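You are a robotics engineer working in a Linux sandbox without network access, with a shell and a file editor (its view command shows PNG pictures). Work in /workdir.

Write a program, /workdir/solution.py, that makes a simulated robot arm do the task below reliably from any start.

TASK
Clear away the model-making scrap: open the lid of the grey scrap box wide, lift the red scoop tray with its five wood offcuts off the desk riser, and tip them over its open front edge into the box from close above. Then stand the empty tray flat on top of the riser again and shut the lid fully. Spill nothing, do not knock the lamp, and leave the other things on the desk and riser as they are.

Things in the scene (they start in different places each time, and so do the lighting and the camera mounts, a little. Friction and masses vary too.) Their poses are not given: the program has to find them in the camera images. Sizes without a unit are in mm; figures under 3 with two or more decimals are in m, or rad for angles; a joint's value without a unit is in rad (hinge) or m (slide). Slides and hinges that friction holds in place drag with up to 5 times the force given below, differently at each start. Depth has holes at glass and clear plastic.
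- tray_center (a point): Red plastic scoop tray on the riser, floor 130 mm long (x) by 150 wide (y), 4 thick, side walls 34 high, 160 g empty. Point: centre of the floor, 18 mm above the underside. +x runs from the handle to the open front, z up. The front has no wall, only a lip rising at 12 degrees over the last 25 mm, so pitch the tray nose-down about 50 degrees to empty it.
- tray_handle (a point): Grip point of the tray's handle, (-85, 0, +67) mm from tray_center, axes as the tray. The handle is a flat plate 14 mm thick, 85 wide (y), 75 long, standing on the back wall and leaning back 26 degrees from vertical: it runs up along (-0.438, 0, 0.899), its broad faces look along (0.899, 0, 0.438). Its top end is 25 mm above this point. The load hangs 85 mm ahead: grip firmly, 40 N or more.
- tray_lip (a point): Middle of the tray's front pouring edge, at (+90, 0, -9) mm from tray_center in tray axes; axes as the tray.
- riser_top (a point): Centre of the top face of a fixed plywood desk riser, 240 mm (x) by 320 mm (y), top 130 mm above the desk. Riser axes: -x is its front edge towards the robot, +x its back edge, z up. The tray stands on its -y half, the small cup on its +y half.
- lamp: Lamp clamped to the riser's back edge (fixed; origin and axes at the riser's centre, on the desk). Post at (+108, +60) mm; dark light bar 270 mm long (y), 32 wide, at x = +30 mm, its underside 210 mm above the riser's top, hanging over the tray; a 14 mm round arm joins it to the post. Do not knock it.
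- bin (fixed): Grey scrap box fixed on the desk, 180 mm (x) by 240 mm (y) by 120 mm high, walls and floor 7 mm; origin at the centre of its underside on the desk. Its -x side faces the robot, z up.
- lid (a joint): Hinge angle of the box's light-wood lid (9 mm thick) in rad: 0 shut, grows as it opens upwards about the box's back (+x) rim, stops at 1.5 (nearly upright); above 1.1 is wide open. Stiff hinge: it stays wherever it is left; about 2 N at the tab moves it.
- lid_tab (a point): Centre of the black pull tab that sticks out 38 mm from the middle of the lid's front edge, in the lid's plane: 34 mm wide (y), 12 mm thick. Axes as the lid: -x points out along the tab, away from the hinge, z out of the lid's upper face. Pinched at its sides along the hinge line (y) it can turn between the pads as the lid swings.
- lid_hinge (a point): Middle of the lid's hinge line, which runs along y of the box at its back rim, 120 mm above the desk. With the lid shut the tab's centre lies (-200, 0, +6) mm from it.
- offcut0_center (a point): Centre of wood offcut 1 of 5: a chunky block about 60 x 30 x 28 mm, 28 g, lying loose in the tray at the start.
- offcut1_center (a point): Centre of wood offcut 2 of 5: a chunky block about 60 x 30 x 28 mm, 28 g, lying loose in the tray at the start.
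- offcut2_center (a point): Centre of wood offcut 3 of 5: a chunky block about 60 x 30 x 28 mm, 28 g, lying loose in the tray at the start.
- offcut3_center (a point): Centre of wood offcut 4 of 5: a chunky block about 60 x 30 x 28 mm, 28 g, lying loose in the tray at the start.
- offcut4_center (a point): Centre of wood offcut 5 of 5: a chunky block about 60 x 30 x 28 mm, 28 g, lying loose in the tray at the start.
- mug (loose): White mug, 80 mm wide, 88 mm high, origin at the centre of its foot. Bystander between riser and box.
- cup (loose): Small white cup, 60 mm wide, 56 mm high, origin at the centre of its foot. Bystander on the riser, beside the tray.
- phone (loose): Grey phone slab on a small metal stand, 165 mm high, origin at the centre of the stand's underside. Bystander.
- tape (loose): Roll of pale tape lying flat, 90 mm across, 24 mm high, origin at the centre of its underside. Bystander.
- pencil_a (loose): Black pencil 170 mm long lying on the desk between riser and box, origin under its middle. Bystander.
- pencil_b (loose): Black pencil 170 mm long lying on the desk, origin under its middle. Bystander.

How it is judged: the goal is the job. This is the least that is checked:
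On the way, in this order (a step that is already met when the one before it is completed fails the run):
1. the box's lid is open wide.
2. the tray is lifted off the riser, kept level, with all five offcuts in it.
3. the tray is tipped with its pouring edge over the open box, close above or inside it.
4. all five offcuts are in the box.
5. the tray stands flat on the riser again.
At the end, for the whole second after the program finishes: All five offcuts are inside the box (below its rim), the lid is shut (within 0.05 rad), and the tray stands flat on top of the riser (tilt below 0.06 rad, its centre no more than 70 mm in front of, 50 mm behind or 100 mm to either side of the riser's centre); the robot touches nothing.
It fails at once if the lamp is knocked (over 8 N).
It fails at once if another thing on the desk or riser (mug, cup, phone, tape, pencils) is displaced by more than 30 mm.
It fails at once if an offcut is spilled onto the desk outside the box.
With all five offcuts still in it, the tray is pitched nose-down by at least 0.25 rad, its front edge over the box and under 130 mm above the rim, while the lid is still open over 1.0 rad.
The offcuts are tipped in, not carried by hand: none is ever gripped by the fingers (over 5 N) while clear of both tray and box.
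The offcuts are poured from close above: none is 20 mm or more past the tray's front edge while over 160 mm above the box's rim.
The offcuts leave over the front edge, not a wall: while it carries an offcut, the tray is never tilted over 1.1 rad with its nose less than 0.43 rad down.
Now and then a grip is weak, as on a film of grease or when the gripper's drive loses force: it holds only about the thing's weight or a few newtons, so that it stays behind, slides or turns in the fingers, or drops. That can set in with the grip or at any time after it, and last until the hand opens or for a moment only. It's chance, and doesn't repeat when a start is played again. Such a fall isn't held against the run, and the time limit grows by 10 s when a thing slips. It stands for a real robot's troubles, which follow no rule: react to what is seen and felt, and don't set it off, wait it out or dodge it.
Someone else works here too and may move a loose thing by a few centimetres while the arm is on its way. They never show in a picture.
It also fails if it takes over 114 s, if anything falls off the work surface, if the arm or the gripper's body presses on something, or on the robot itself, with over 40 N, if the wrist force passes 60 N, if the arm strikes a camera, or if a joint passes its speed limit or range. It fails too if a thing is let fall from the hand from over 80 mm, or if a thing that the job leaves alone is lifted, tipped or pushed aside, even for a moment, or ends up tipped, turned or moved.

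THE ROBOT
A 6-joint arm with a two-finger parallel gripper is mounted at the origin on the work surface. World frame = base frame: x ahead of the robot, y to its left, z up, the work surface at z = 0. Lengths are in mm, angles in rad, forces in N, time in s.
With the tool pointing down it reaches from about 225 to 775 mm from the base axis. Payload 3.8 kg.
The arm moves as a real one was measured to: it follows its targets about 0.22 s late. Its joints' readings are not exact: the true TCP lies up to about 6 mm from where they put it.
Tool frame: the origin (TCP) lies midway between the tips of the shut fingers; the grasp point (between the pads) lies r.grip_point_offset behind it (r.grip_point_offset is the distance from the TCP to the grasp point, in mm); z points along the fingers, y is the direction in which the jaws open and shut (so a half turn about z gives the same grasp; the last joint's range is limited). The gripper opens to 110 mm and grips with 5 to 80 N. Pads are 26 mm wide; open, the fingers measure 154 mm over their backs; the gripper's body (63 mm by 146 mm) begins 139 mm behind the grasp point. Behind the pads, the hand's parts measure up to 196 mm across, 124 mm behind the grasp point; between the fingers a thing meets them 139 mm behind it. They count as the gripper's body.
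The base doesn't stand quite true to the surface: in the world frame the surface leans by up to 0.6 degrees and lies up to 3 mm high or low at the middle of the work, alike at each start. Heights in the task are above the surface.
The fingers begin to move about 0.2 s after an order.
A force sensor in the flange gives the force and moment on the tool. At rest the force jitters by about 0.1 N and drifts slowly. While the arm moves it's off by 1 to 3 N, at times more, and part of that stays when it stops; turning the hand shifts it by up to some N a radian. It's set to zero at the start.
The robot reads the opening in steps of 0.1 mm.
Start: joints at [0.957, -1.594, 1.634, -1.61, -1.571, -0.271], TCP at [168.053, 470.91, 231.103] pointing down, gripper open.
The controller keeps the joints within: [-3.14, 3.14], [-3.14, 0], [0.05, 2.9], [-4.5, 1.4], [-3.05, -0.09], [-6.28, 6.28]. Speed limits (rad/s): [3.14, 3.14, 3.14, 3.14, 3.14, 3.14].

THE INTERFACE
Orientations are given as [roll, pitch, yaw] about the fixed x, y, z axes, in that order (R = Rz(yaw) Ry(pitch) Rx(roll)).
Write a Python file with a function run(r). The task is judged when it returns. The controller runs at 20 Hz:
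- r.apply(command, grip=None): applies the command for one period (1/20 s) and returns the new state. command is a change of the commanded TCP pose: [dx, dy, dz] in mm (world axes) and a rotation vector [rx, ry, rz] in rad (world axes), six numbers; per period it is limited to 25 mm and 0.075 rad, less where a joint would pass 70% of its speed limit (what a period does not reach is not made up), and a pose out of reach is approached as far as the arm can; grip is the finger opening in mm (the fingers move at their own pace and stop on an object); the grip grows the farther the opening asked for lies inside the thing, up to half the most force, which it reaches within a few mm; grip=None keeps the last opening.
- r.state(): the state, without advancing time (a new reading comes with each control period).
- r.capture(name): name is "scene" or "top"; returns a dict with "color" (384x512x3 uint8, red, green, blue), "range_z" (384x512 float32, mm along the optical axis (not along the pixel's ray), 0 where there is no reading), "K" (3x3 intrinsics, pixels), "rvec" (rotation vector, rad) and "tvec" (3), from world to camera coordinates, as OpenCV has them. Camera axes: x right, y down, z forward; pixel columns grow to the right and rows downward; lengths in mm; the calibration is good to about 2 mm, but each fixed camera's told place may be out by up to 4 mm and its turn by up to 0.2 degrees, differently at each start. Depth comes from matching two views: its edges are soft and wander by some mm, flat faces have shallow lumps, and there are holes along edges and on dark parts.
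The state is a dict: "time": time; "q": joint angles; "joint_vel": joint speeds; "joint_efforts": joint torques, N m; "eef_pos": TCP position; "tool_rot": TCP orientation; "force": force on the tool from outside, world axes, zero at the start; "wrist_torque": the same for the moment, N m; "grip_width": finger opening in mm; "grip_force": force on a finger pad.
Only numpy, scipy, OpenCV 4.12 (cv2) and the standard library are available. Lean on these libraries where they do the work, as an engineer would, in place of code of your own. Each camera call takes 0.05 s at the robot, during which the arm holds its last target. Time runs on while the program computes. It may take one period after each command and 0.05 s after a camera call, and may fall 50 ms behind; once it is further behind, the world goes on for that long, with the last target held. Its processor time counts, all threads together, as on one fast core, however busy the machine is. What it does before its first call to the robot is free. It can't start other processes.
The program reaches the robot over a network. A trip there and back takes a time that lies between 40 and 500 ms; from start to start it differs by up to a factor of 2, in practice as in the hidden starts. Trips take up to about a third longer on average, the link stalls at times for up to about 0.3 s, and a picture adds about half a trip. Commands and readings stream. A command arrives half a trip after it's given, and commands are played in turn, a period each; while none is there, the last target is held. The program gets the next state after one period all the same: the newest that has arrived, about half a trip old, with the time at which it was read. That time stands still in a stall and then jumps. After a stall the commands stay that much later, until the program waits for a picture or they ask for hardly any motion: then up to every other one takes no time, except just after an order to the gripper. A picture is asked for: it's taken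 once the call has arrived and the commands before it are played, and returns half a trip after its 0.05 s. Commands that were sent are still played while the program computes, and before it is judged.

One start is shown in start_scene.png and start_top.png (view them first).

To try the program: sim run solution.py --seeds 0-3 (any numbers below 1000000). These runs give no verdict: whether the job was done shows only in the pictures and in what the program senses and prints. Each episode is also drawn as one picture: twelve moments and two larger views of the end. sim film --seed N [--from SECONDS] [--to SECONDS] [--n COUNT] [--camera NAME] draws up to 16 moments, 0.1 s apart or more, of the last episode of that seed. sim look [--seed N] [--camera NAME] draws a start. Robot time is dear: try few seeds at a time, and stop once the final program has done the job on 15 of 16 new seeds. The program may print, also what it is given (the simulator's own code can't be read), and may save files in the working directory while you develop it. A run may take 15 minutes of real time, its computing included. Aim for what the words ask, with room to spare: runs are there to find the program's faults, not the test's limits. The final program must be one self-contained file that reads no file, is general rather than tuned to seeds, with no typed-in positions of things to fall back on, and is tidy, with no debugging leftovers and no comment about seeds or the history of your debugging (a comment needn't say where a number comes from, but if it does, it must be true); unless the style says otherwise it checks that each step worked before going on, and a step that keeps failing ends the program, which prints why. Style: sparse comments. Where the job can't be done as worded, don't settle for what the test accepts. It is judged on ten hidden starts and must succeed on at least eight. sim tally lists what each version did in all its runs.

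```bash
cd /workdir; ls -la; sim --help; nproc; python3 -V
```

View /workdir/start_scene.png

View /workdir/start_top.png

```text
total 580
drwxr-xr-x  3 agent agent   4096 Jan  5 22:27 .
drwxr-xr-x 23 root  root    4096 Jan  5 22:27 ..
drwxr-xr-x  2 agent agent   4096 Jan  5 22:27 pics
-rw-r--r--  1 agent agent 303485 Jan  1  1970 start_scene.png
-rw-r--r--  1 agent agent 270618 Jan  1  1970 start_top.png
usage: sim [-h] {run,look,film,tally} ...

positional arguments:
  {run,look,film,tally}

options:
  -h, --help            show this help message and exit
4
Python 3.13.15
```

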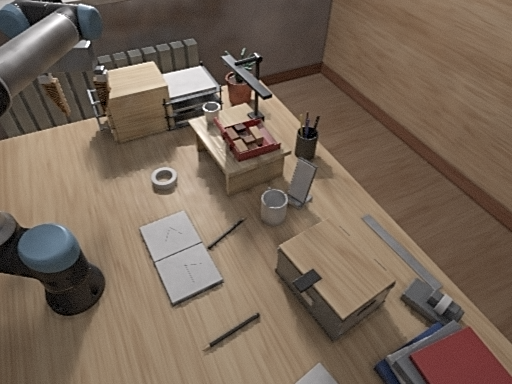

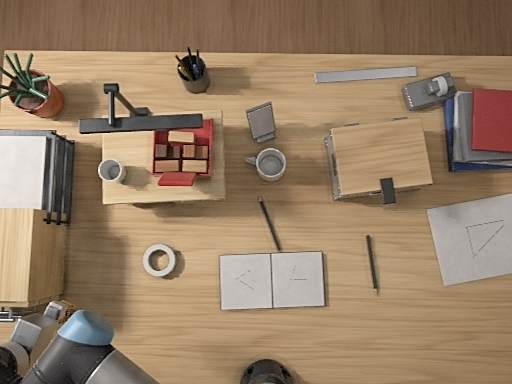

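```bash
cd /workdir; for c in run look film tally; do sim $c --help; done; ls pics; python3 -c "import scipy, cv2, numpy; print(scipy.__version__, numpy.__version__)"; python3 -c "import matplotlib"
cat > grab.py <<'E'
import numpy as np, pickle, time
def run(r):
    print([a for a in dir(r) if not a.startswith('_')], r.grip_point_offset)
    s=r.state(); print(s)
    d={}
    for n in ('top','scene'):
        d[n]=[r.capture(n) for i in range(3)]
        print(r.state()['time'])
    d['s']=s
    pickle.dump(d,open('data/%s.pkl'%(('%.3f'%d['top'][0]['tvec'][0])),'wb'))
    print(d['top'][0]['tvec'],d['top'][0]['K'])
E
mkdir -p data
```

```text
usage: sim run [-h] [--seeds SEEDS] [--film] program

positional arguments:
  program

options:
  -h, --help     show this help message and exit
  --seeds SEEDS
  --film
usage: sim look [-h] [--seed SEED] [--camera CAMERA]

options:
  -h, --help       show this help message and exit
  --seed SEED
  --camera CAMERA
usage: sim film [-h] [--seed SEED] [--from START] [--to STOP] [--n N]
                [--camera CAMERA]

options:
  -h, --help       show this help message and exit
  --seed SEED
  --from START
  --to STOP
  --n N
  --camera CAMERA
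usage: sim tally [-h] [program]

positional arguments:
  program

options:
  -h, --help  show this help message and exit
1.16.1 2.3.5
Traceback (most recent call last):
  File "<string>", line 1, in <module>
    import matplotlib
ModuleNotFoundError: No module named 'matplotlib'
```

```bash
cd /workdir; time sim run grab.py --seeds 0-5; ls data pics
```

```text
seed 0: ran (3.13 s)
  peaks (forces smoothed over 0.04 s; joint_speed as a share of its limit): {'wrist_N': 0.03, 'joint_speed': 0.0}
  printed:
    ['PlanningError', 'apply', 'capture', 'grip_point_offset', 'state'] 18.9
    {'time': 0.0, 'q': array([ 0.9567  , -1.594296,  1.6338  , -1.610304, -1.5708  , -0.271308]), 'joint_vel': array([ 9.17418791e-04, -4.04967829e-04, -1.93459979e-03, -5.50199842e-04,
           -1.37726060e-03,  9.35443962e-06]), 'joint_efforts': array([-7.17328310e-02, -2.28991689e+01, -2.45649584e+01, -2.88162634e+00,
           -2.79784327e-02,  2.41002472e-02]), 'eef_pos': array([168.05400282, 470.91088131, 231.10148226]), 'tool_rot': array([-3.14158813e+00,  2.55445470e-06, -1.91358465e+00]), 'force': array([0., 0., 0.]), 'wrist_torque': array([-3.51994197e-05, -4.95267080e-04,  2.99592207e-04]), 'grip_force': 0.0, 'grip_width': 110.559}
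    0.8333
    1.7583
    [  -7.44088503  550.96224135 1289.07335896] [[472.90716877   0.         262.0270261 ]
     [  0.         472.90716877 193.61720921]
     [  0.           0.           1.        ]]
seed 1: ran (3.11 s)
  peaks (forces smoothed over 0.04 s; joint_speed as a share of its limit): {'wrist_N': 0.03, 'joint_speed': 0.0}
  printed:
    ['PlanningError', 'apply', 'capture', 'grip_point_offset', 'state'] 18.9
    {'time': 0.0, 'q': array([ 0.9567  , -1.594296,  1.6338  , -1.610304, -1.5708  , -0.271296]), 'joint_vel': array([-1.40255953e-04,  3.40619101e-04, -1.70901600e-03,  2.27022141e-05,
            1.56591806e-03,  1.34389708e-03]), 'joint_efforts': array([ -0.05865021, -22.97827942, -24.53509928,  -2.87266698,
             0.03868772,   0.0561491 ]), 'eef_pos': array([168.05400282, 470.91088131, 231.10148226]), 'tool_rot': array([-3.14158813e+00,  2.55450898e-06, -1.91359665e+00]), 'force': array([0., 0., 0.]), 'wrist_torque': array([0.00574043, 0.00382673, 0.00216306]), 'grip_force': 0.0, 'grip_width': 110.559}
    0.8167
    1.7333
    [  13.32742622  549.7156873  1308.96370775] [[472.90716877   0.         262.0270261 ]
     [  0.         472.90716877 193.61720921]
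     [  0.           0.           1.        ]]
seed 2: ran (3.33 s)
  peaks (forces smoothed over 0.04 s; joint_speed as a share of its limit): {'wrist_N': 0.03, 'joint_speed': 0.0}
  printed:
    ['PlanningError', 'apply', 'capture', 'grip_point_offset', 'state'] 18.9
    {'time': 0.0, 'q': array([ 0.9567  , -1.594296,  1.6338  , -1.610304, -1.5708  , -0.271296]), 'joint_vel': array([-0.00033099, -0.00061431,  0.00056969,  0.0006382 ,  0.00082481,
           -0.00111528]), 'joint_efforts': array([-7.15161037e-02, -2.30314584e+01, -2.45673160e+01, -2.88282902e+00,
           -2.25042476e-02, -4.34887496e-02]), 'eef_pos': array([168.05400282, 470.91088131, 231.10148226]), 'tool_rot': array([-3.14158813e+00,  2.55450898e-06, -1.91359665e+00]), 'force': array([0., 0., 0.]), 'wrist_torque': array([-8.81220686e-05,  8.33958640e-04,  6.28882750e-04]), 'grip_force': 0.0, 'grip_width': 110.559}
    0.9083
    1.9333
    [ -20.5155271   553.28670226 1313.47155352] [[472.90716877   0.         262.0270261 ]
     [  0.         472.90716877 193.61720921]
     [  0.           0.           1.        ]]
seed 3: ran (3.23 s)
  peaks (forces smoothed over 0.04 s; joint_speed as a share of its limit): {'wrist_N': 0.03, 'joint_speed': 0.0}
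  printed:
    ['PlanningError', 'apply', 'capture', 'grip_point_offset', 'state'] 18.9
    {'time': 0.0, 'q': array([ 0.9567  , -1.594296,  1.6338  , -1.610304, -1.5708  , -0.271296]), 'joint_vel': array([-0.00058287,  0.00083519, -0.00023555,  0.00094266, -0.0004041 ,
           -0.00075611]), 'joint_efforts': array([-1.22009715e-01, -2.31208044e+01, -2.45809074e+01, -2.81514549e+00,
            5.96449991e-03, -8.68308053e-03]), 'eef_pos': array([168.05400282, 470.91088131, 231.10148226]), 'tool_rot': array([-3.14158813e+00,  2.55450898e-06, -1.91359665e+00]), 'force': array([0., 0., 0.]), 'wrist_torque': array([-0.00451912,  0.00070782,  0.00344504]), 'grip_force': 0.0, 'grip_width': 110.559}
    0.8917
    1.8417
    [   5.69113271  530.1549531  1328.15912848] [[472.90716877   0.         262.0270261 ]
     [  0.         472.90716877 193.61720921]
     [  0.           0.           1.        ]]
seed 4: ran (3.87 s)
  peaks (forces smoothed over 0.04 s; joint_speed as a share of its limit): {'wrist_N': 0.03, 'joint_speed': 0.0}
  printed:
    ['PlanningError', 'apply', 'capture', 'grip_point_offset', 'state'] 18.9
    {'time': 0.0, 'q': array([ 0.9567  , -1.594296,  1.6338  , -1.610304, -1.5708  , -0.271296]), 'joint_vel': array([-1.45746019e-05,  4.33182459e-04, -8.37975218e-04, -5.96355432e-04,
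           -8.07881747e-04,  3.73176853e-04]), 'joint_efforts': array([ -0.08203731, -23.07826745, -24.58117763,  -2.85890471,
            -0.07645749,  -0.03304506]), 'eef_pos': array([168.05400282, 470.91088131, 231.10148226]), 'tool_rot': array([-3.14158813e+00,  2.55450898e-06, -1.91359665e+00]), 'force': array([0., 0., 0.]), 'wrist_torque': array([ 0.00080166, -0.00149936,  0.00701629]), 'grip_force': 0.0, 'grip_width': 110.559}
    1.2
    2.45
    [   2.72961497  554.26885674 1311.7986088 ] [[472.90716877   0.         262.0270261 ]
     [  0.         472.90716877 193.61720921]
     [  0.           0.           1.        ]]
seed 5: ran (3.58 s)
  peaks (forces smoothed over 0.04 s; joint_speed as a share of its limit): {'wrist_N': 0.03, 'joint_speed': 0.0}
  printed:
    ['PlanningError', 'apply', 'capture', 'grip_point_offset', 'state'] 18.9
    {'time': 0.0, 'q': array([ 0.9567  , -1.594296,  1.6338  , -1.610304, -1.5708  , -0.271308]), 'joint_vel': array([ 5.68193119e-04,  1.68518517e-03, -1.14859928e-03, -1.27875989e-03,
            3.69438854e-04, -1.46935922e-05]), 'joint_efforts': array([ -0.07606988, -23.18883844, -24.64160431,  -2.83109842,
            -0.09264957,   0.02805553]), 'eef_pos': array([168.05400282, 470.91088131, 231.10148226]), 'tool_rot': array([-3.14158813e+00,  2.55445470e-06, -1.91358465e+00]), 'force': array([0., 0., 0.]), 'wrist_torque': array([-0.00675241, -0.0023749 , -0.00057608]), 'grip_force': 0.0, 'grip_width': 110.559}
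    1.1083
    2.175
    [-9.90029830e-01  5.40563288e+02  1.30639354e+03] [[472.90716877   0.         262.0270261 ]
     [  0.         472.90716877 193.61720921]
     [  0.           0.           1.        ]]
6 run
data:
-0.990.pkl
-20.516.pkl
-7.441.pkl
13.327.pkl
2.730.pkl
5.691.pkl

pics:

real	0m8.965s
user	0m0.015s
sys	0m0.016s
```

```bash
cd /workdir; cd data; mv -- -7.441.pkl s0.pkl; mv 13.327.pkl s1.pkl; mv -- -20.516.pkl s2.pkl; mv 5.691.pkl s3.pkl; mv 2.730.pkl s4.pkl; mv -- -0.990.pkl s5.pkl; cd ..
cat > v.py <<'E'
import numpy as np,cv2,pickle
def cloud(c):
    K=c['K'];z=c['range_z'];v,u=np.indices(z.shape)
    P=np.dstack([(u-K[0,2])/K[0,0]*z,(v-K[1,2])/K[1,1]*z,z])
    R=cv2.Rodrigues(np.array(c['rvec'],float))[0]
    W=(P-np.ravel(c['tvec']))@R
    W[z<=0]=np.nan
    return W
if __name__=='__main__':
  T=[];S=[]
  for i in range(6):
    d=pickle.load(open(f'data/s{i}.pkl','rb'))
    T.append(d['top'][0]['color'][...,::-1]);S.append(d['scene'][0]['color'][...,::-1])
    for n in('top','scene'):
        c=d[n][0];R=cv2.Rodrigues(np.array(c['rvec'],float))[0];print(n,-R.T@c['tvec'],R[2],c['K'][0,0])
  cv2.imwrite('pics/t.png',np.vstack([np.hstack(T[:3]),np.hstack(T[3:])]))
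  cv2.imwrite('pics/s.png',np.vstack([np.hstack(S[:3]),np.hstack(S[3:])]))
  d=pickle.load(open(f'data/s0.pkl','rb'));rows=[]
  for n,sl in(('top',np.s_[60:240,60:460]),('scene',np.s_[40:350,90:490])):
    c=d[n][0];W=cloud(c)
    h=cv2.applyColorMap(np.clip(np.nan_to_num(W[...,2])/260*255,0,255).astype('u1'),cv2.COLORMAP_TURBO);h[np.isnan(W[...,2])]=0
    rows.append(cv2.resize(np.hstack([c['color'][...,::-1][sl],h[sl]]),None,fx=2.4,fy=2.4,interpolation=cv2.INTER_NEAREST))
  cv2.imwrite('pics/d.png',np.vstack(rows))
E
python3 v.py; ls . pics
```

View /workdir/pics/t.png

View /workdir/pics/s.png

View /workdir/pics/d.png

```text
top [ 384.83212424   -3.52031207 1348.04181185] [ 0.12545715 -0.00529471 -0.99208491] 472.90716877449916
scene [ 199.70407016 -631.9543452   946.4745874 ] [ 0.30144199  0.58764349 -0.7508714 ] 369.9278685386296
top [ 369.89504259    6.3590546  1370.7254157 ] [ 0.13372353 -0.00301807 -0.99101408] 472.90716877449916
scene [ 201.47893225 -654.05162229  910.06774895] [ 0.30043218  0.62333623 -0.7219366 ] 369.9278685386296
top [ 379.58390547   24.27908318 1373.71072955] [ 0.12891794 -0.02630929 -0.9913062 ] 472.90716877449916
scene [ 219.60153714 -627.44240233  934.13058241] [ 0.30269844  0.58299226 -0.75398519] 369.9278685386296
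top [ 392.85192997    7.35994036 1375.03328187] [ 0.10112474  0.00773891 -0.99484365] 472.90716877449916
scene [ 218.17946081 -643.33167359  935.31000493] [ 0.2958956   0.59276864 -0.74904682] 369.9278685386296
top [ 370.55897943   -6.44181025 1375.0205643 ] [ 0.13605083  0.01193416 -0.99062998] 472.90716877449916
scene [ 215.9556607  -617.64831584  933.1774724 ] [ 0.28123454  0.60491433 -0.74497368] 369.9278685386296
top [ 378.77329876   18.83121573 1362.00216436] [ 0.12076025 -0.02028607 -0.9924744 ] 472.90716877449916
scene [ 205.02541947 -645.45967229  933.19460402] [ 0.31729601  0.60252793 -0.73231369] 369.9278685386296
.:
data
grab.py
pics
start_scene.png
start_top.png
v.py

pics:
d.png
s.png
t.png
```

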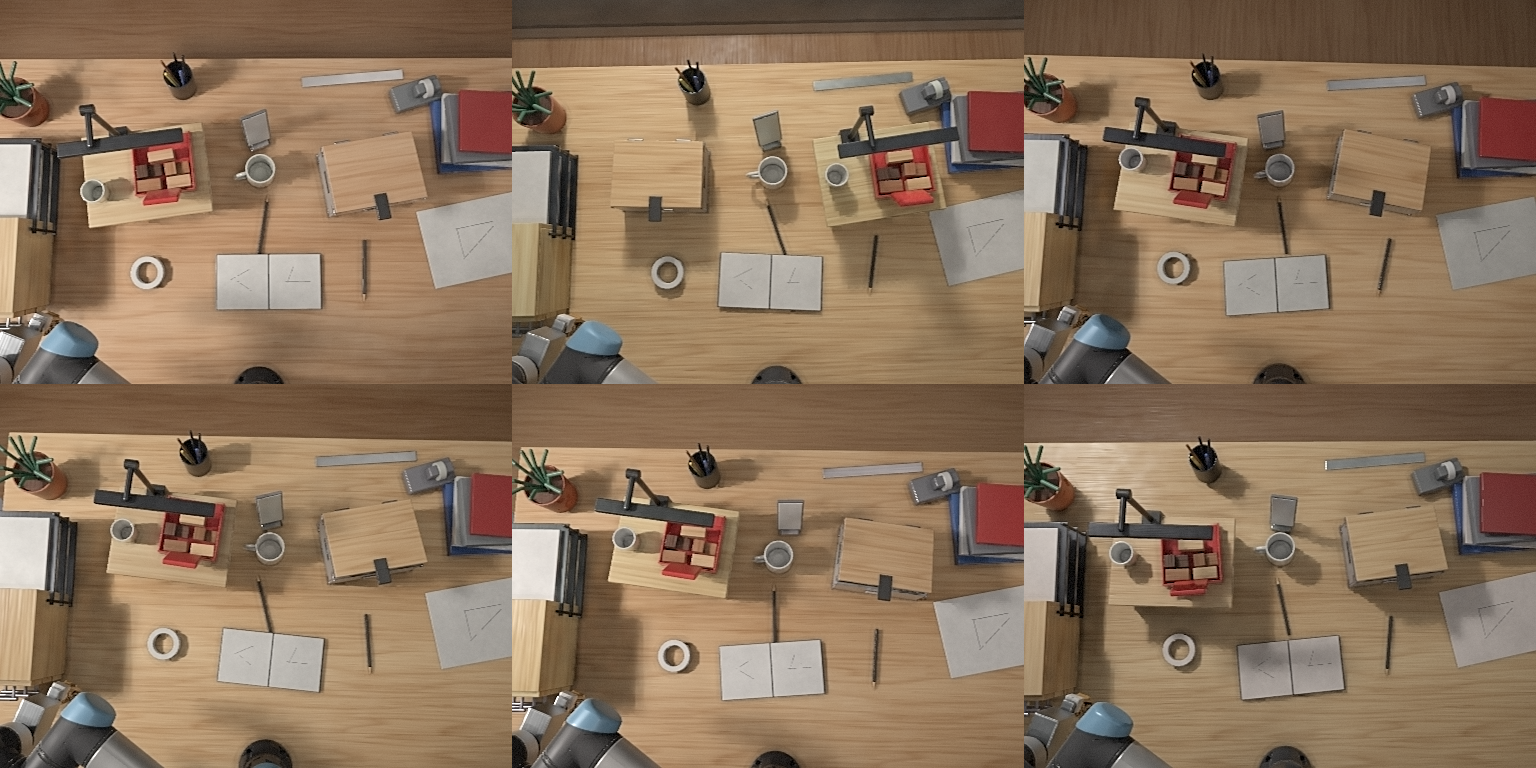

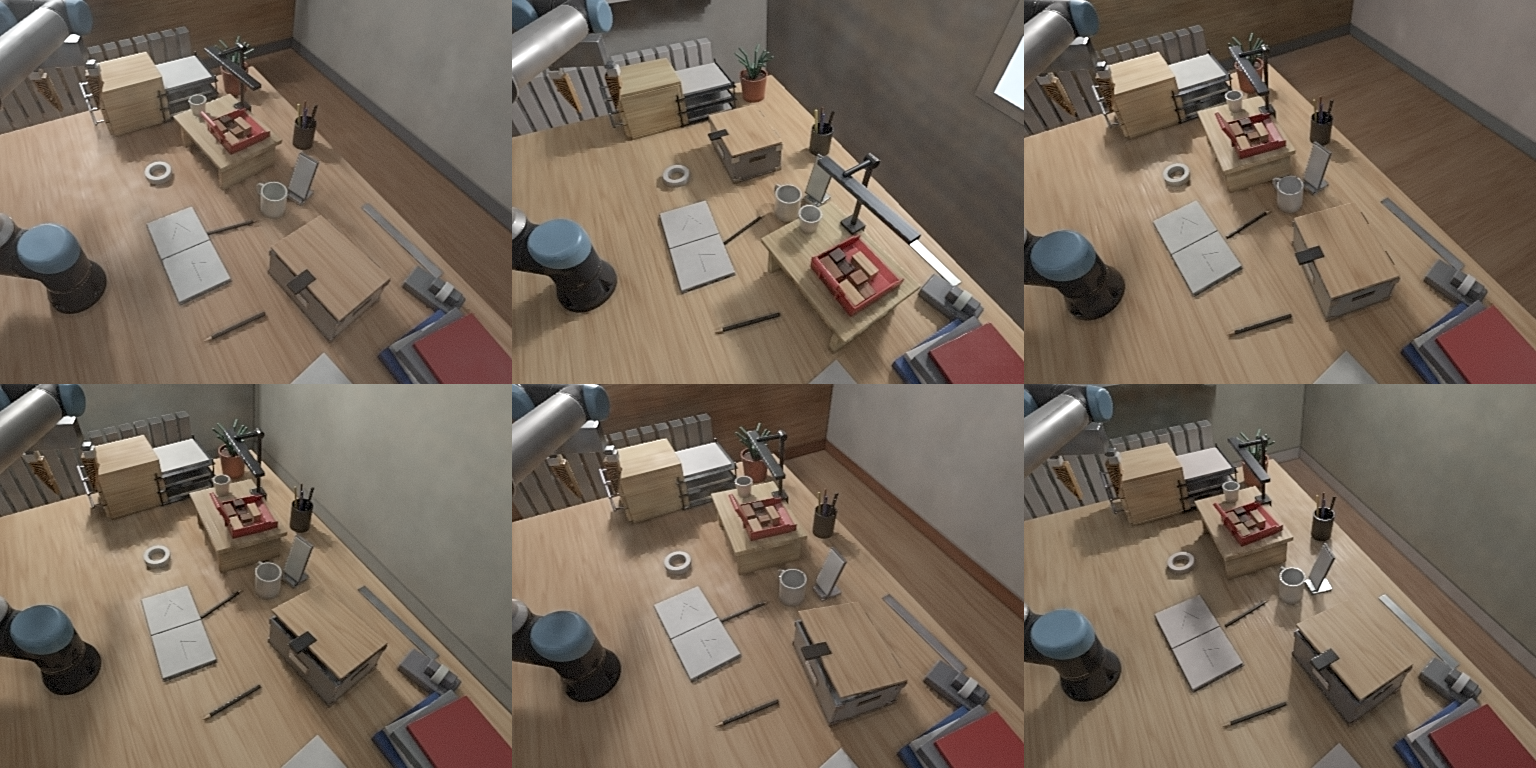

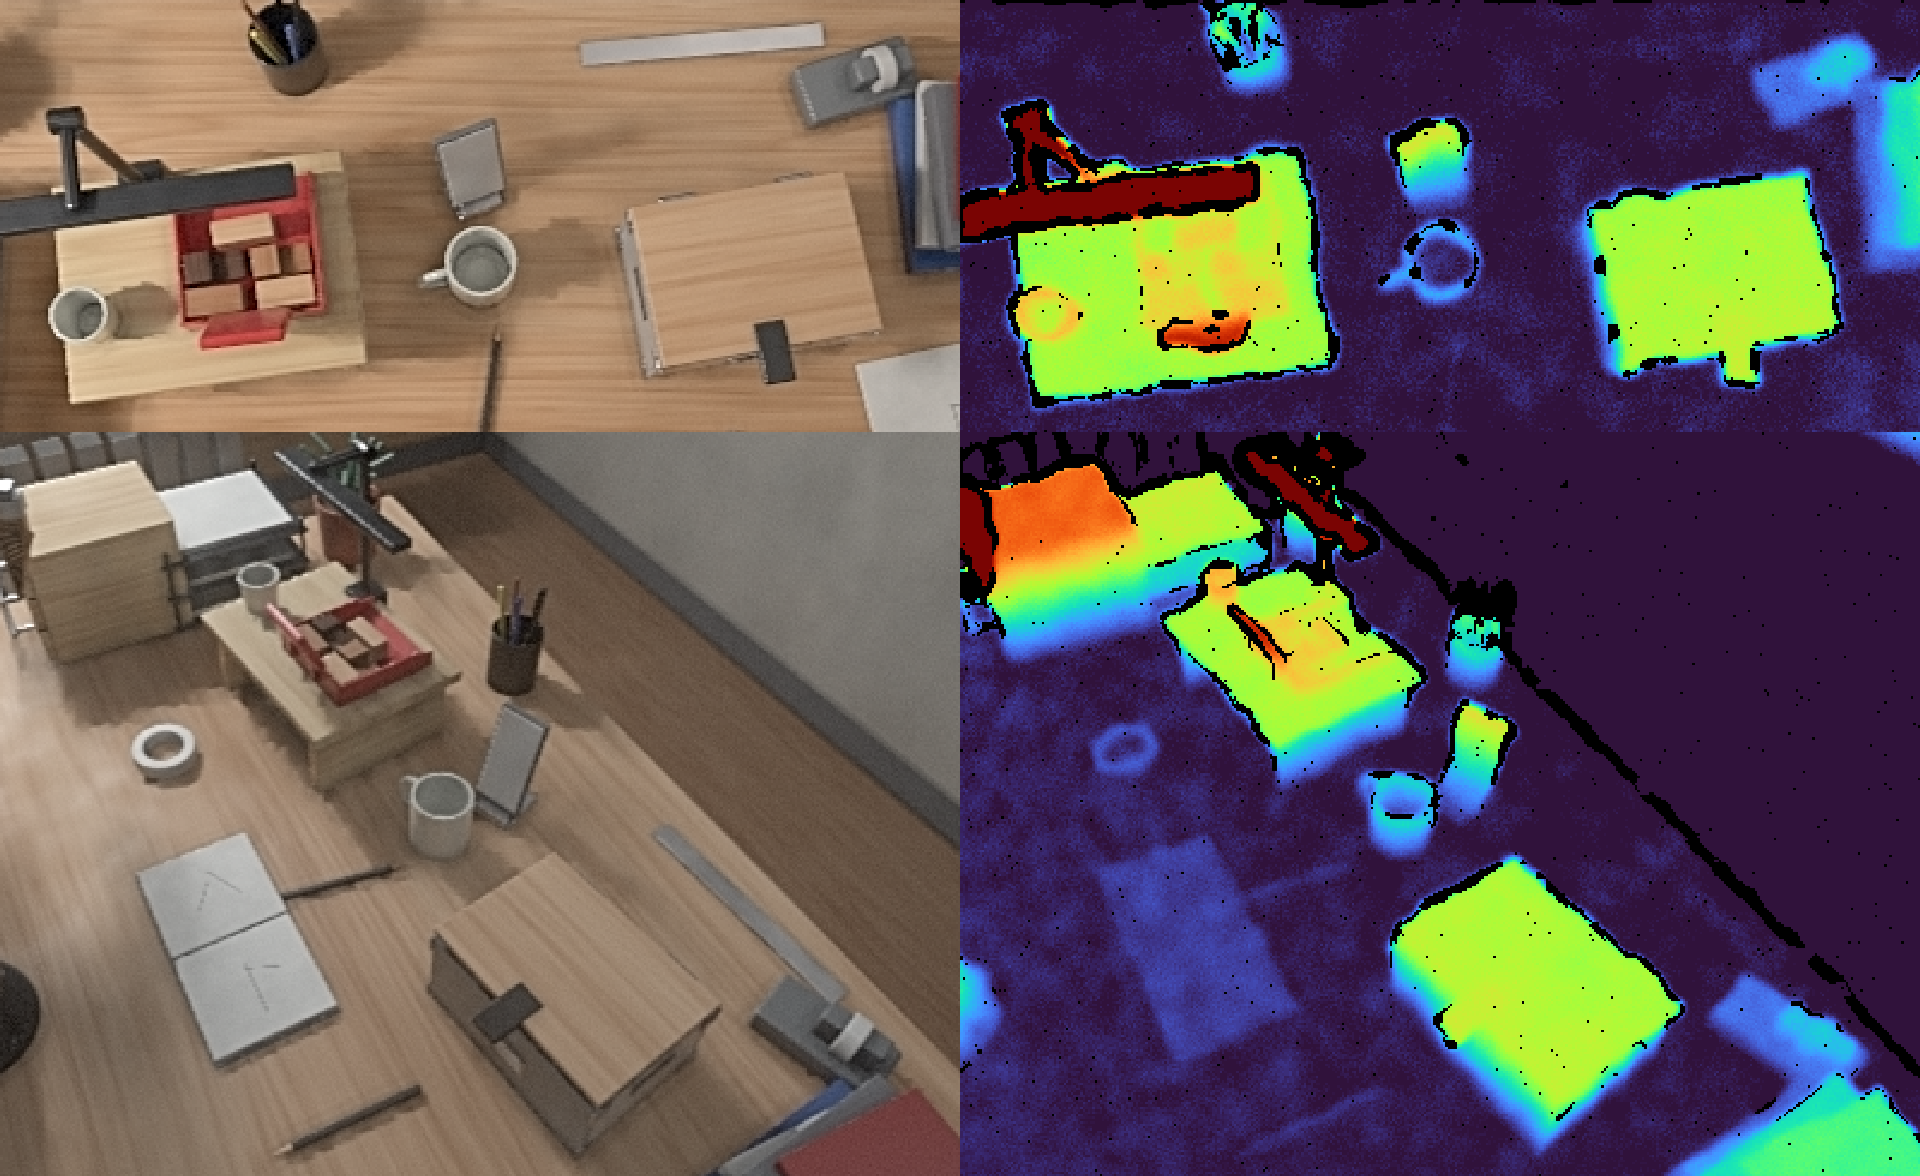

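```bash
cd /workdir; cat > v2.py <<'E'
from v import *
from scipy import ndimage as ni
rows=[]
for i in range(6):
    d=pickle.load(open(f'data/s{i}.pkl','rb'))
    c=d['top'][0];W=cloud(c)
    print(i,'frame diff',np.nanstd((cloud(d['top'][1])-W)[200:300,300:420,2]),np.nanstd(W[200:300,380:410,2]))
    for n in('top','scene'):
        P=cloud(d[n][0]).reshape(-1,3);P=P[(abs(P[:,2])<12)&(P[:,0]>200)&(P[:,0]<850)&(abs(P[:,1])<500)]
        for k in range(4):
            A=np.c_[P[:,:2]-[550,0],np.ones(len(P))];co=np.linalg.lstsq(A,P[:,2],rcond=None)[0];e=A@co-P[:,2];P=P[abs(e)<2*e.std()]
        print('  ',n,co.round(4),e.std())
    m=(W[...,2]>115)&(W[...,2]<165)
    m=ni.binary_opening(m,iterations=1)
    L,n=ni.label(m)
    for k in range(1,n+1):
        P=W[L==k]
        if len(P)<1500: continue
        A=np.c_[P[:,:2]-P[:,:2].mean(0),np.ones(len(P))];co=np.linalg.lstsq(A,P[:,2],rcond=None)[0]
        print('  ',len(P),np.hstack(cv2.minAreaRect(P[:,:2].astype('f4'))).round(0),co.round(3))
    col=c['color'].astype(float)
    red=(col[...,0]>1.9*col[...,1])&(W[...,2]>125)&(abs(W[...,1])<500)
    p=np.median(W[red],0);print(p)
    ims=[]
    for n in('top','scene'):
      for pp in (p,np.array([540,-np.sign(p[1])*290,130])):
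        c=d[n][0];uv=cv2.projectPoints(pp[None].astype(float),c['rvec'],c['tvec'],c['K'],None)[0].ravel()
        w=96 if pp is p else 136
        ims.append(cv2.resize(cv2.getRectSubPix(c['color'][...,::-1].copy(),(w,w),tuple(uv.round()+.5)),(480,480),interpolation=cv2.INTER_CUBIC))
    rows.append(np.hstack(ims))
cv2.imwrite('pics/a.png',np.vstack(rows[:3]));cv2.imwrite('pics/b.png',np.vstack(rows[3:]))
E
python3 v2.py
```

View /workdir/pics/a.png

View /workdir/pics/b.png

```text
0 frame diff 5.647070673038094 35.8938249649926
   top [-0.0051 -0.0015  1.0186] 3.1436236056665674
   scene [-6.8000e-03  5.0000e-04  2.2975e+00] 2.30176310603214
   7643 [590. 296. 239. 327.   9.] [ 3.00000e-02 -1.50000e-02  1.38353e+02]
   5992 [ 584. -310.  222.  244.   10.] [-4.30000e-02 -1.00000e-02  1.34314e+02]
   3955 [463. 611. 463.  97.   5.] [-2.90000e-02  1.46000e-01  1.37908e+02]
[614.11429237 237.35604867 148.99208116]
1 frame diff 4.978674213319369 57.35388178413925
   top [-6.3000e-03  1.3000e-03 -1.6013e+00] 3.3127335138218563
   scene [-3.4000e-03 -1.1000e-03  2.5047e+00] 2.235232260326646
   6682 [ 598. -279.  254.  314.    8.] [ 6.50000e-02 -5.40000e-02  1.37017e+02]
   5724 [587. 315. 245. 214.  88.] [-1.90000e-02  7.00000e-03  1.27038e+02]
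   4210 [452. 633. 458. 124.   3.] [-3.50000e-02  7.80000e-02  1.36585e+02]
[ 567.36706172 -336.9083864   150.21318244]
2 frame diff 5.158847594706568 30.965926124284035
   top [-0.0027 -0.0027 -2.1606] 3.482351886967705
   scene [-3.1000e-03  7.0000e-04  1.7466e+00] 2.1476770486521044
   7064 [599. 268. 321. 248.  81.] [ 4.70000e-02 -2.80000e-02  1.36065e+02]
   5608 [ 598. -263.  242.  215.   78.] [-3.10000e-02  5.00000e-03  1.30656e+02]
   3993 [466. 615. 465. 114.   6.] [-3.10000e-02  7.00000e-02  1.35578e+02]
[568.87545358 218.56527051 152.95764834]
3 frame diff 4.656897816488976 4.675801546692248
   top [-1.3000e-03 -2.0000e-03  8.1757e+00] 2.2284789256939392
   scene [-0.0028 -0.0044 -0.9462] 2.3744037950976042
   6000 [628. 259. 319. 237.  84.] [ 5.00000e-02 -1.70000e-02  1.41615e+02]
   5092 [ 632. -281.  189.  258.    9.] [-1.27000e-01 -3.20000e-02  1.49933e+02]
   5108 [461. 621. 472. 158.   7.] [-1.40000e-02  7.00000e-02  1.41762e+02]
[616.00320525 209.8713092  157.03265368]
4 frame diff 5.387888808273017 39.61782727906849
   top [-0.007  -0.0044  1.7346] 3.227704083488554
   scene [-6.6000e-03 -1.3000e-03  5.6839e+00] 2.1268369253252466
   6697 [625. 281. 322. 234.  84.] [ 6.00000e-02 -1.70000e-02  1.38669e+02]
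   5318 [ 601. -290.  244.  194.   82.] [-1.58000e-01  1.60000e-02  1.46727e+02]
   4920 [461. 624. 465. 152.   6.] [-2.80000e-02  6.30000e-02  1.37087e+02]
[602.08626345 232.71297974 153.09323817]
5 frame diff 4.548752136225458 13.841545153960869
   top [-0.0047 -0.0016  0.4979] 3.201513763612871
   scene [-0.0074 -0.0033 -1.8802] 2.391368159131702
   5992 [ 603. -304.  213.  251.    8.] [-1.10000e-01 -1.80000e-02  1.40384e+02]
   7430 [585. 292. 327. 250.  88.] [ 4.00000e-02 -1.70000e-02  1.37445e+02]
   4059 [460. 609. 459. 115.   6.] [-2.9000e-02  6.8000e-02  1.3665e+02]
[558.66647471 238.65510394 152.56071074]
```

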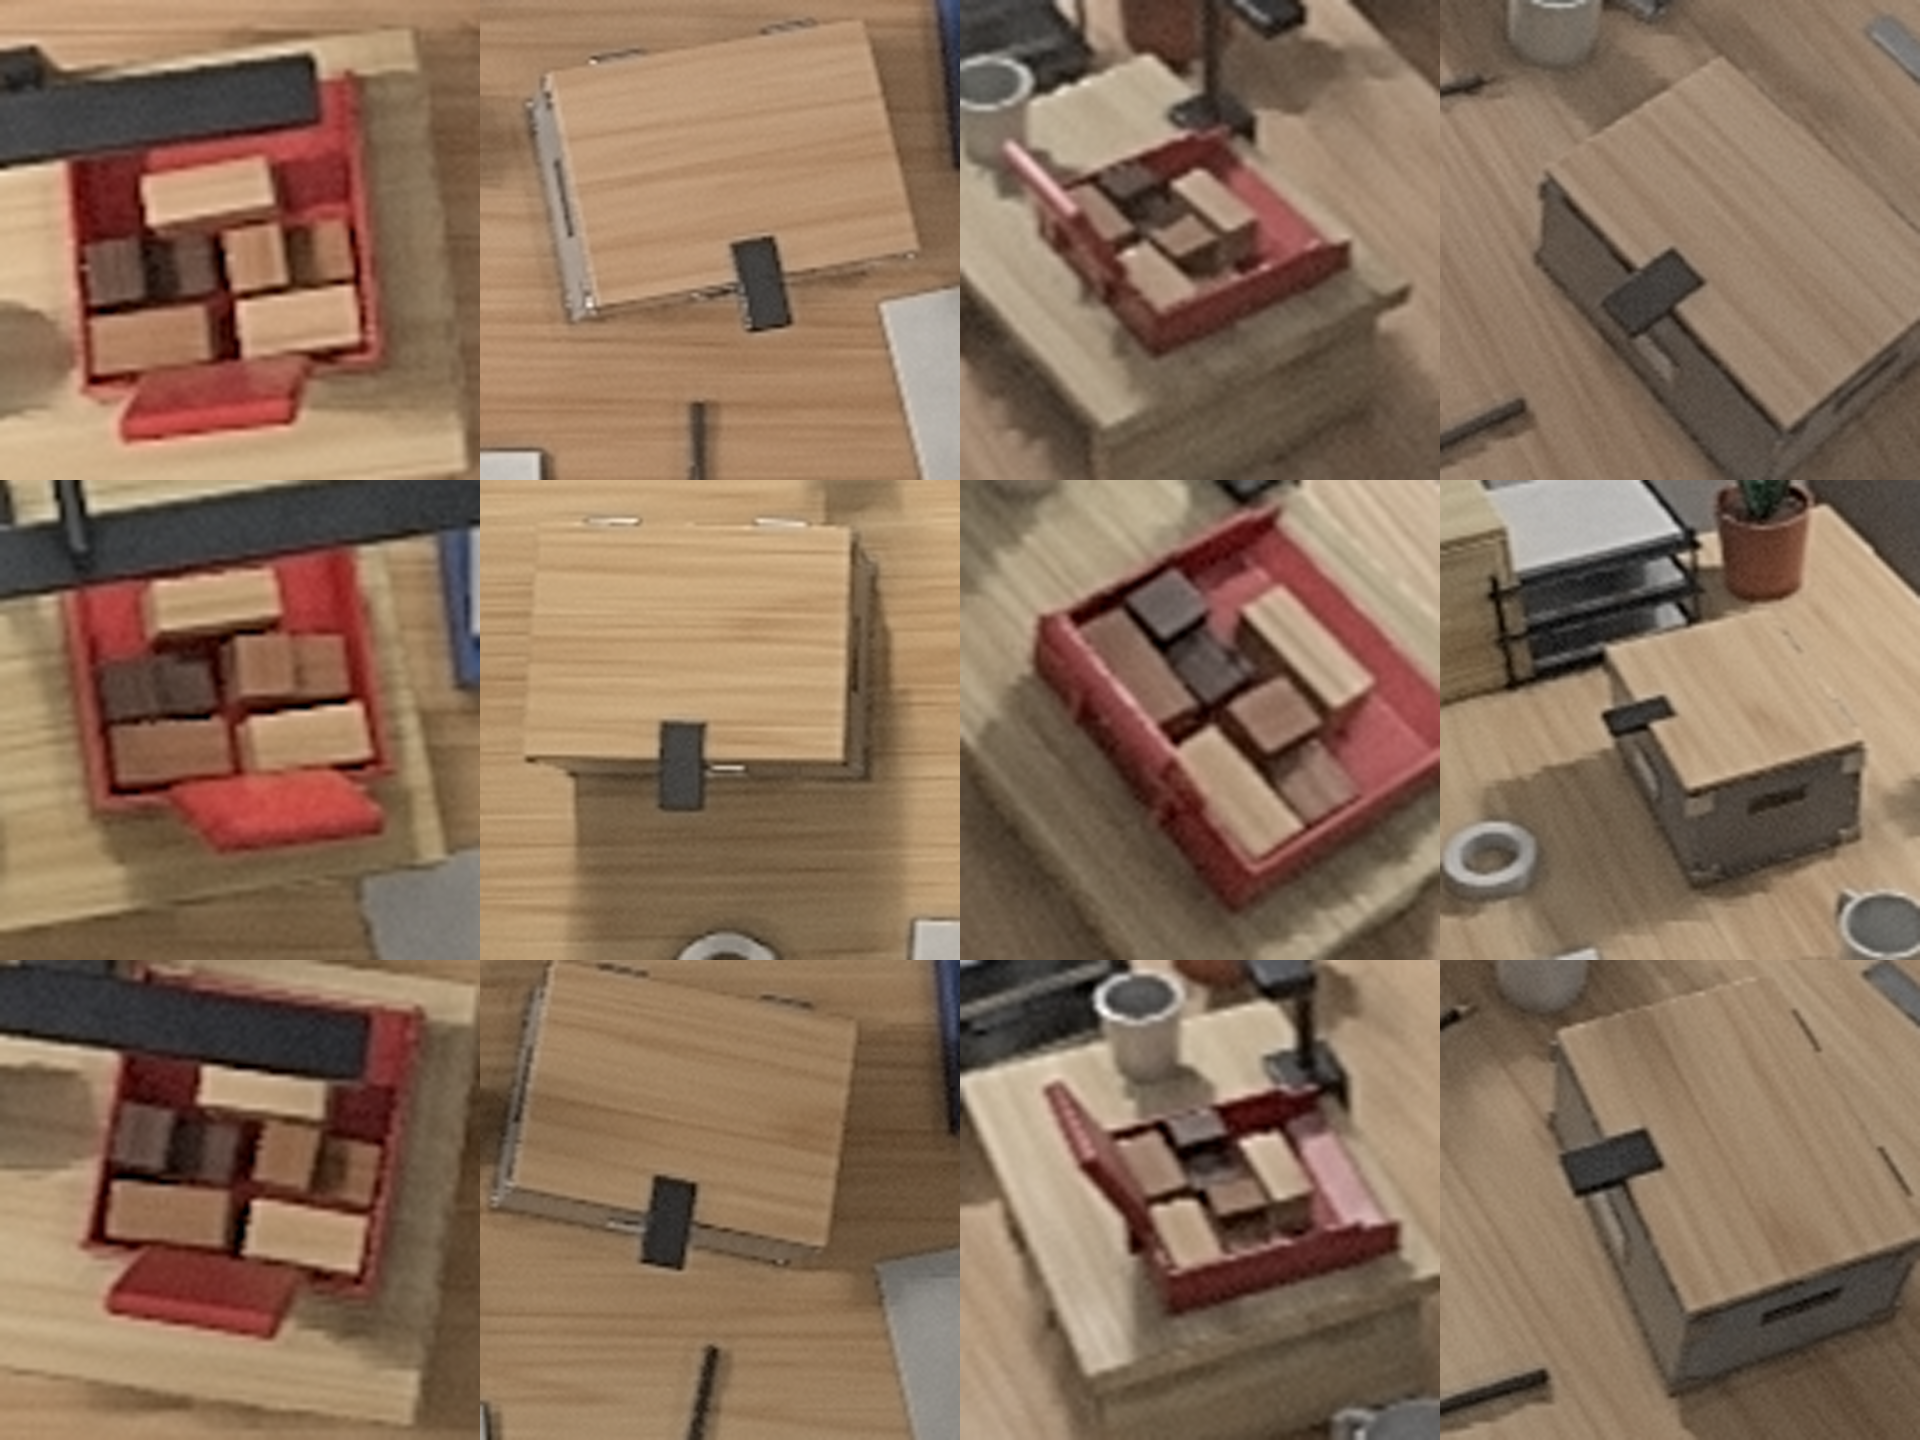

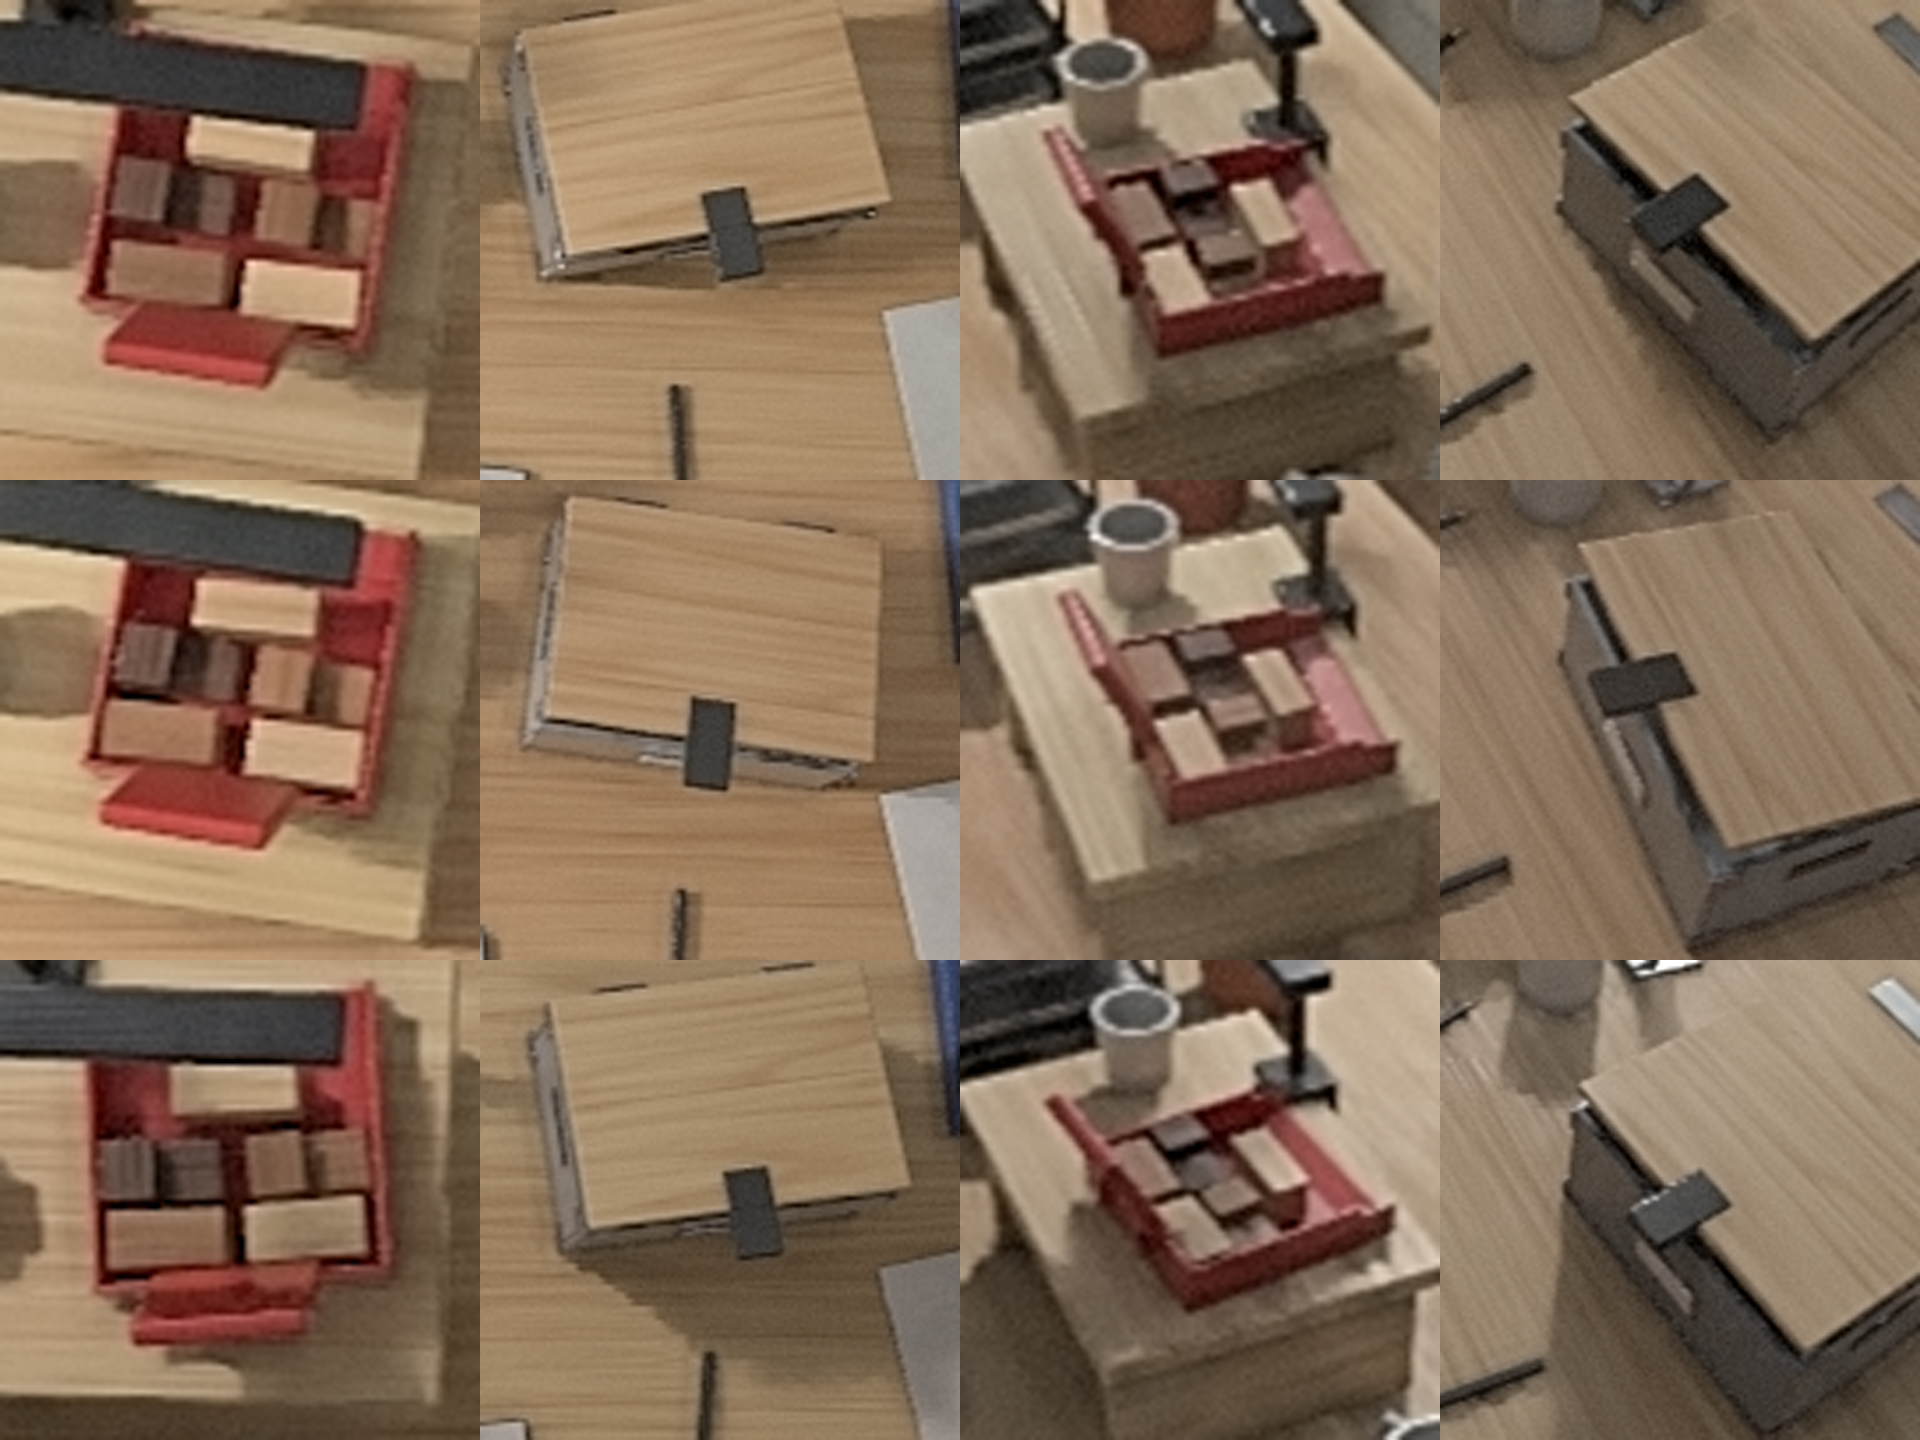

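```bash
cd /workdir; cat > kin.py <<'E'
import numpy as np
from scipy.spatial.transform import Rotation as Ro
from scipy.optimize import least_squares
M={'5e':(162.5,-425,-392.2,133.3,99.7,99.6),'5':(89.159,-425,-392.25,109.15,94.65,82.3),'mj':(163,-425,-392,134,100,100)}
def fk(q,m='5e',L=0,all=False):
    d1,a2,a3,d4,d5,d6=M[m];T=np.diag([-1.,-1,1,1]);o=[]
    for t,d,a,al in zip(q,(d1,0,0,d4,d5,d6+L),(0,a2,a3,0,0,0),(np.pi/2,0,0,np.pi/2,-np.pi/2,0)):
        c,s,ca,sa=np.cos(t),np.sin(t),np.cos(al),np.sin(al)
        T=T@np.array([[c,-s*ca,s*sa,a*c],[s,c*ca,-c*sa,a*s],[0,sa,ca,d],[0,0,0,1]]);o.append(T)
    return o if all else T
q0=np.array([ 0.9567  , -1.594296,  1.6338  , -1.610304, -1.5708  , -0.271308])
if __name__=='__main__':
    for m in M: T=fk(q0,m);print(m,T[:3,3],Ro.from_matrix(T[:3,:3]).as_euler('xyz'))
E
python3 kin.py; sim look --seed 6 --camera nope; python3 - <<'E'
import cv2,pickle,numpy as np
o=[]
for i in (1,3):
    d=pickle.load(open(f'data/s{i}.pkl','rb'))
    o.append(np.hstack([cv2.resize(np.mean([c['color'] for c in d[n]],0).astype('u1')[sl][...,::-1],None,fx=5,fy=5,interpolation=cv2.INTER_CUBIC) for n,sl in(('scene',np.s_[10:130,0:140]),('top',np.s_[264:,:140]))]))
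cv2.imwrite('pics/a.png',np.vstack(o))
E
```

View /workdir/pics/a.png

```text
5e [168.56715985 470.42545617 472.29358241] [-3.14159010e+00 -4.52323254e-06 -3.42788327e-01]
5 [185.42360993 452.42321889 416.25058917] [-3.14159010e+00 -4.52323254e-06 -3.42788327e-01]
mj [168.05276769 470.91066764 472.40148226] [-3.14159010e+00 -4.52323254e-06 -3.42788327e-01]
refused: cameras: scene, top
```

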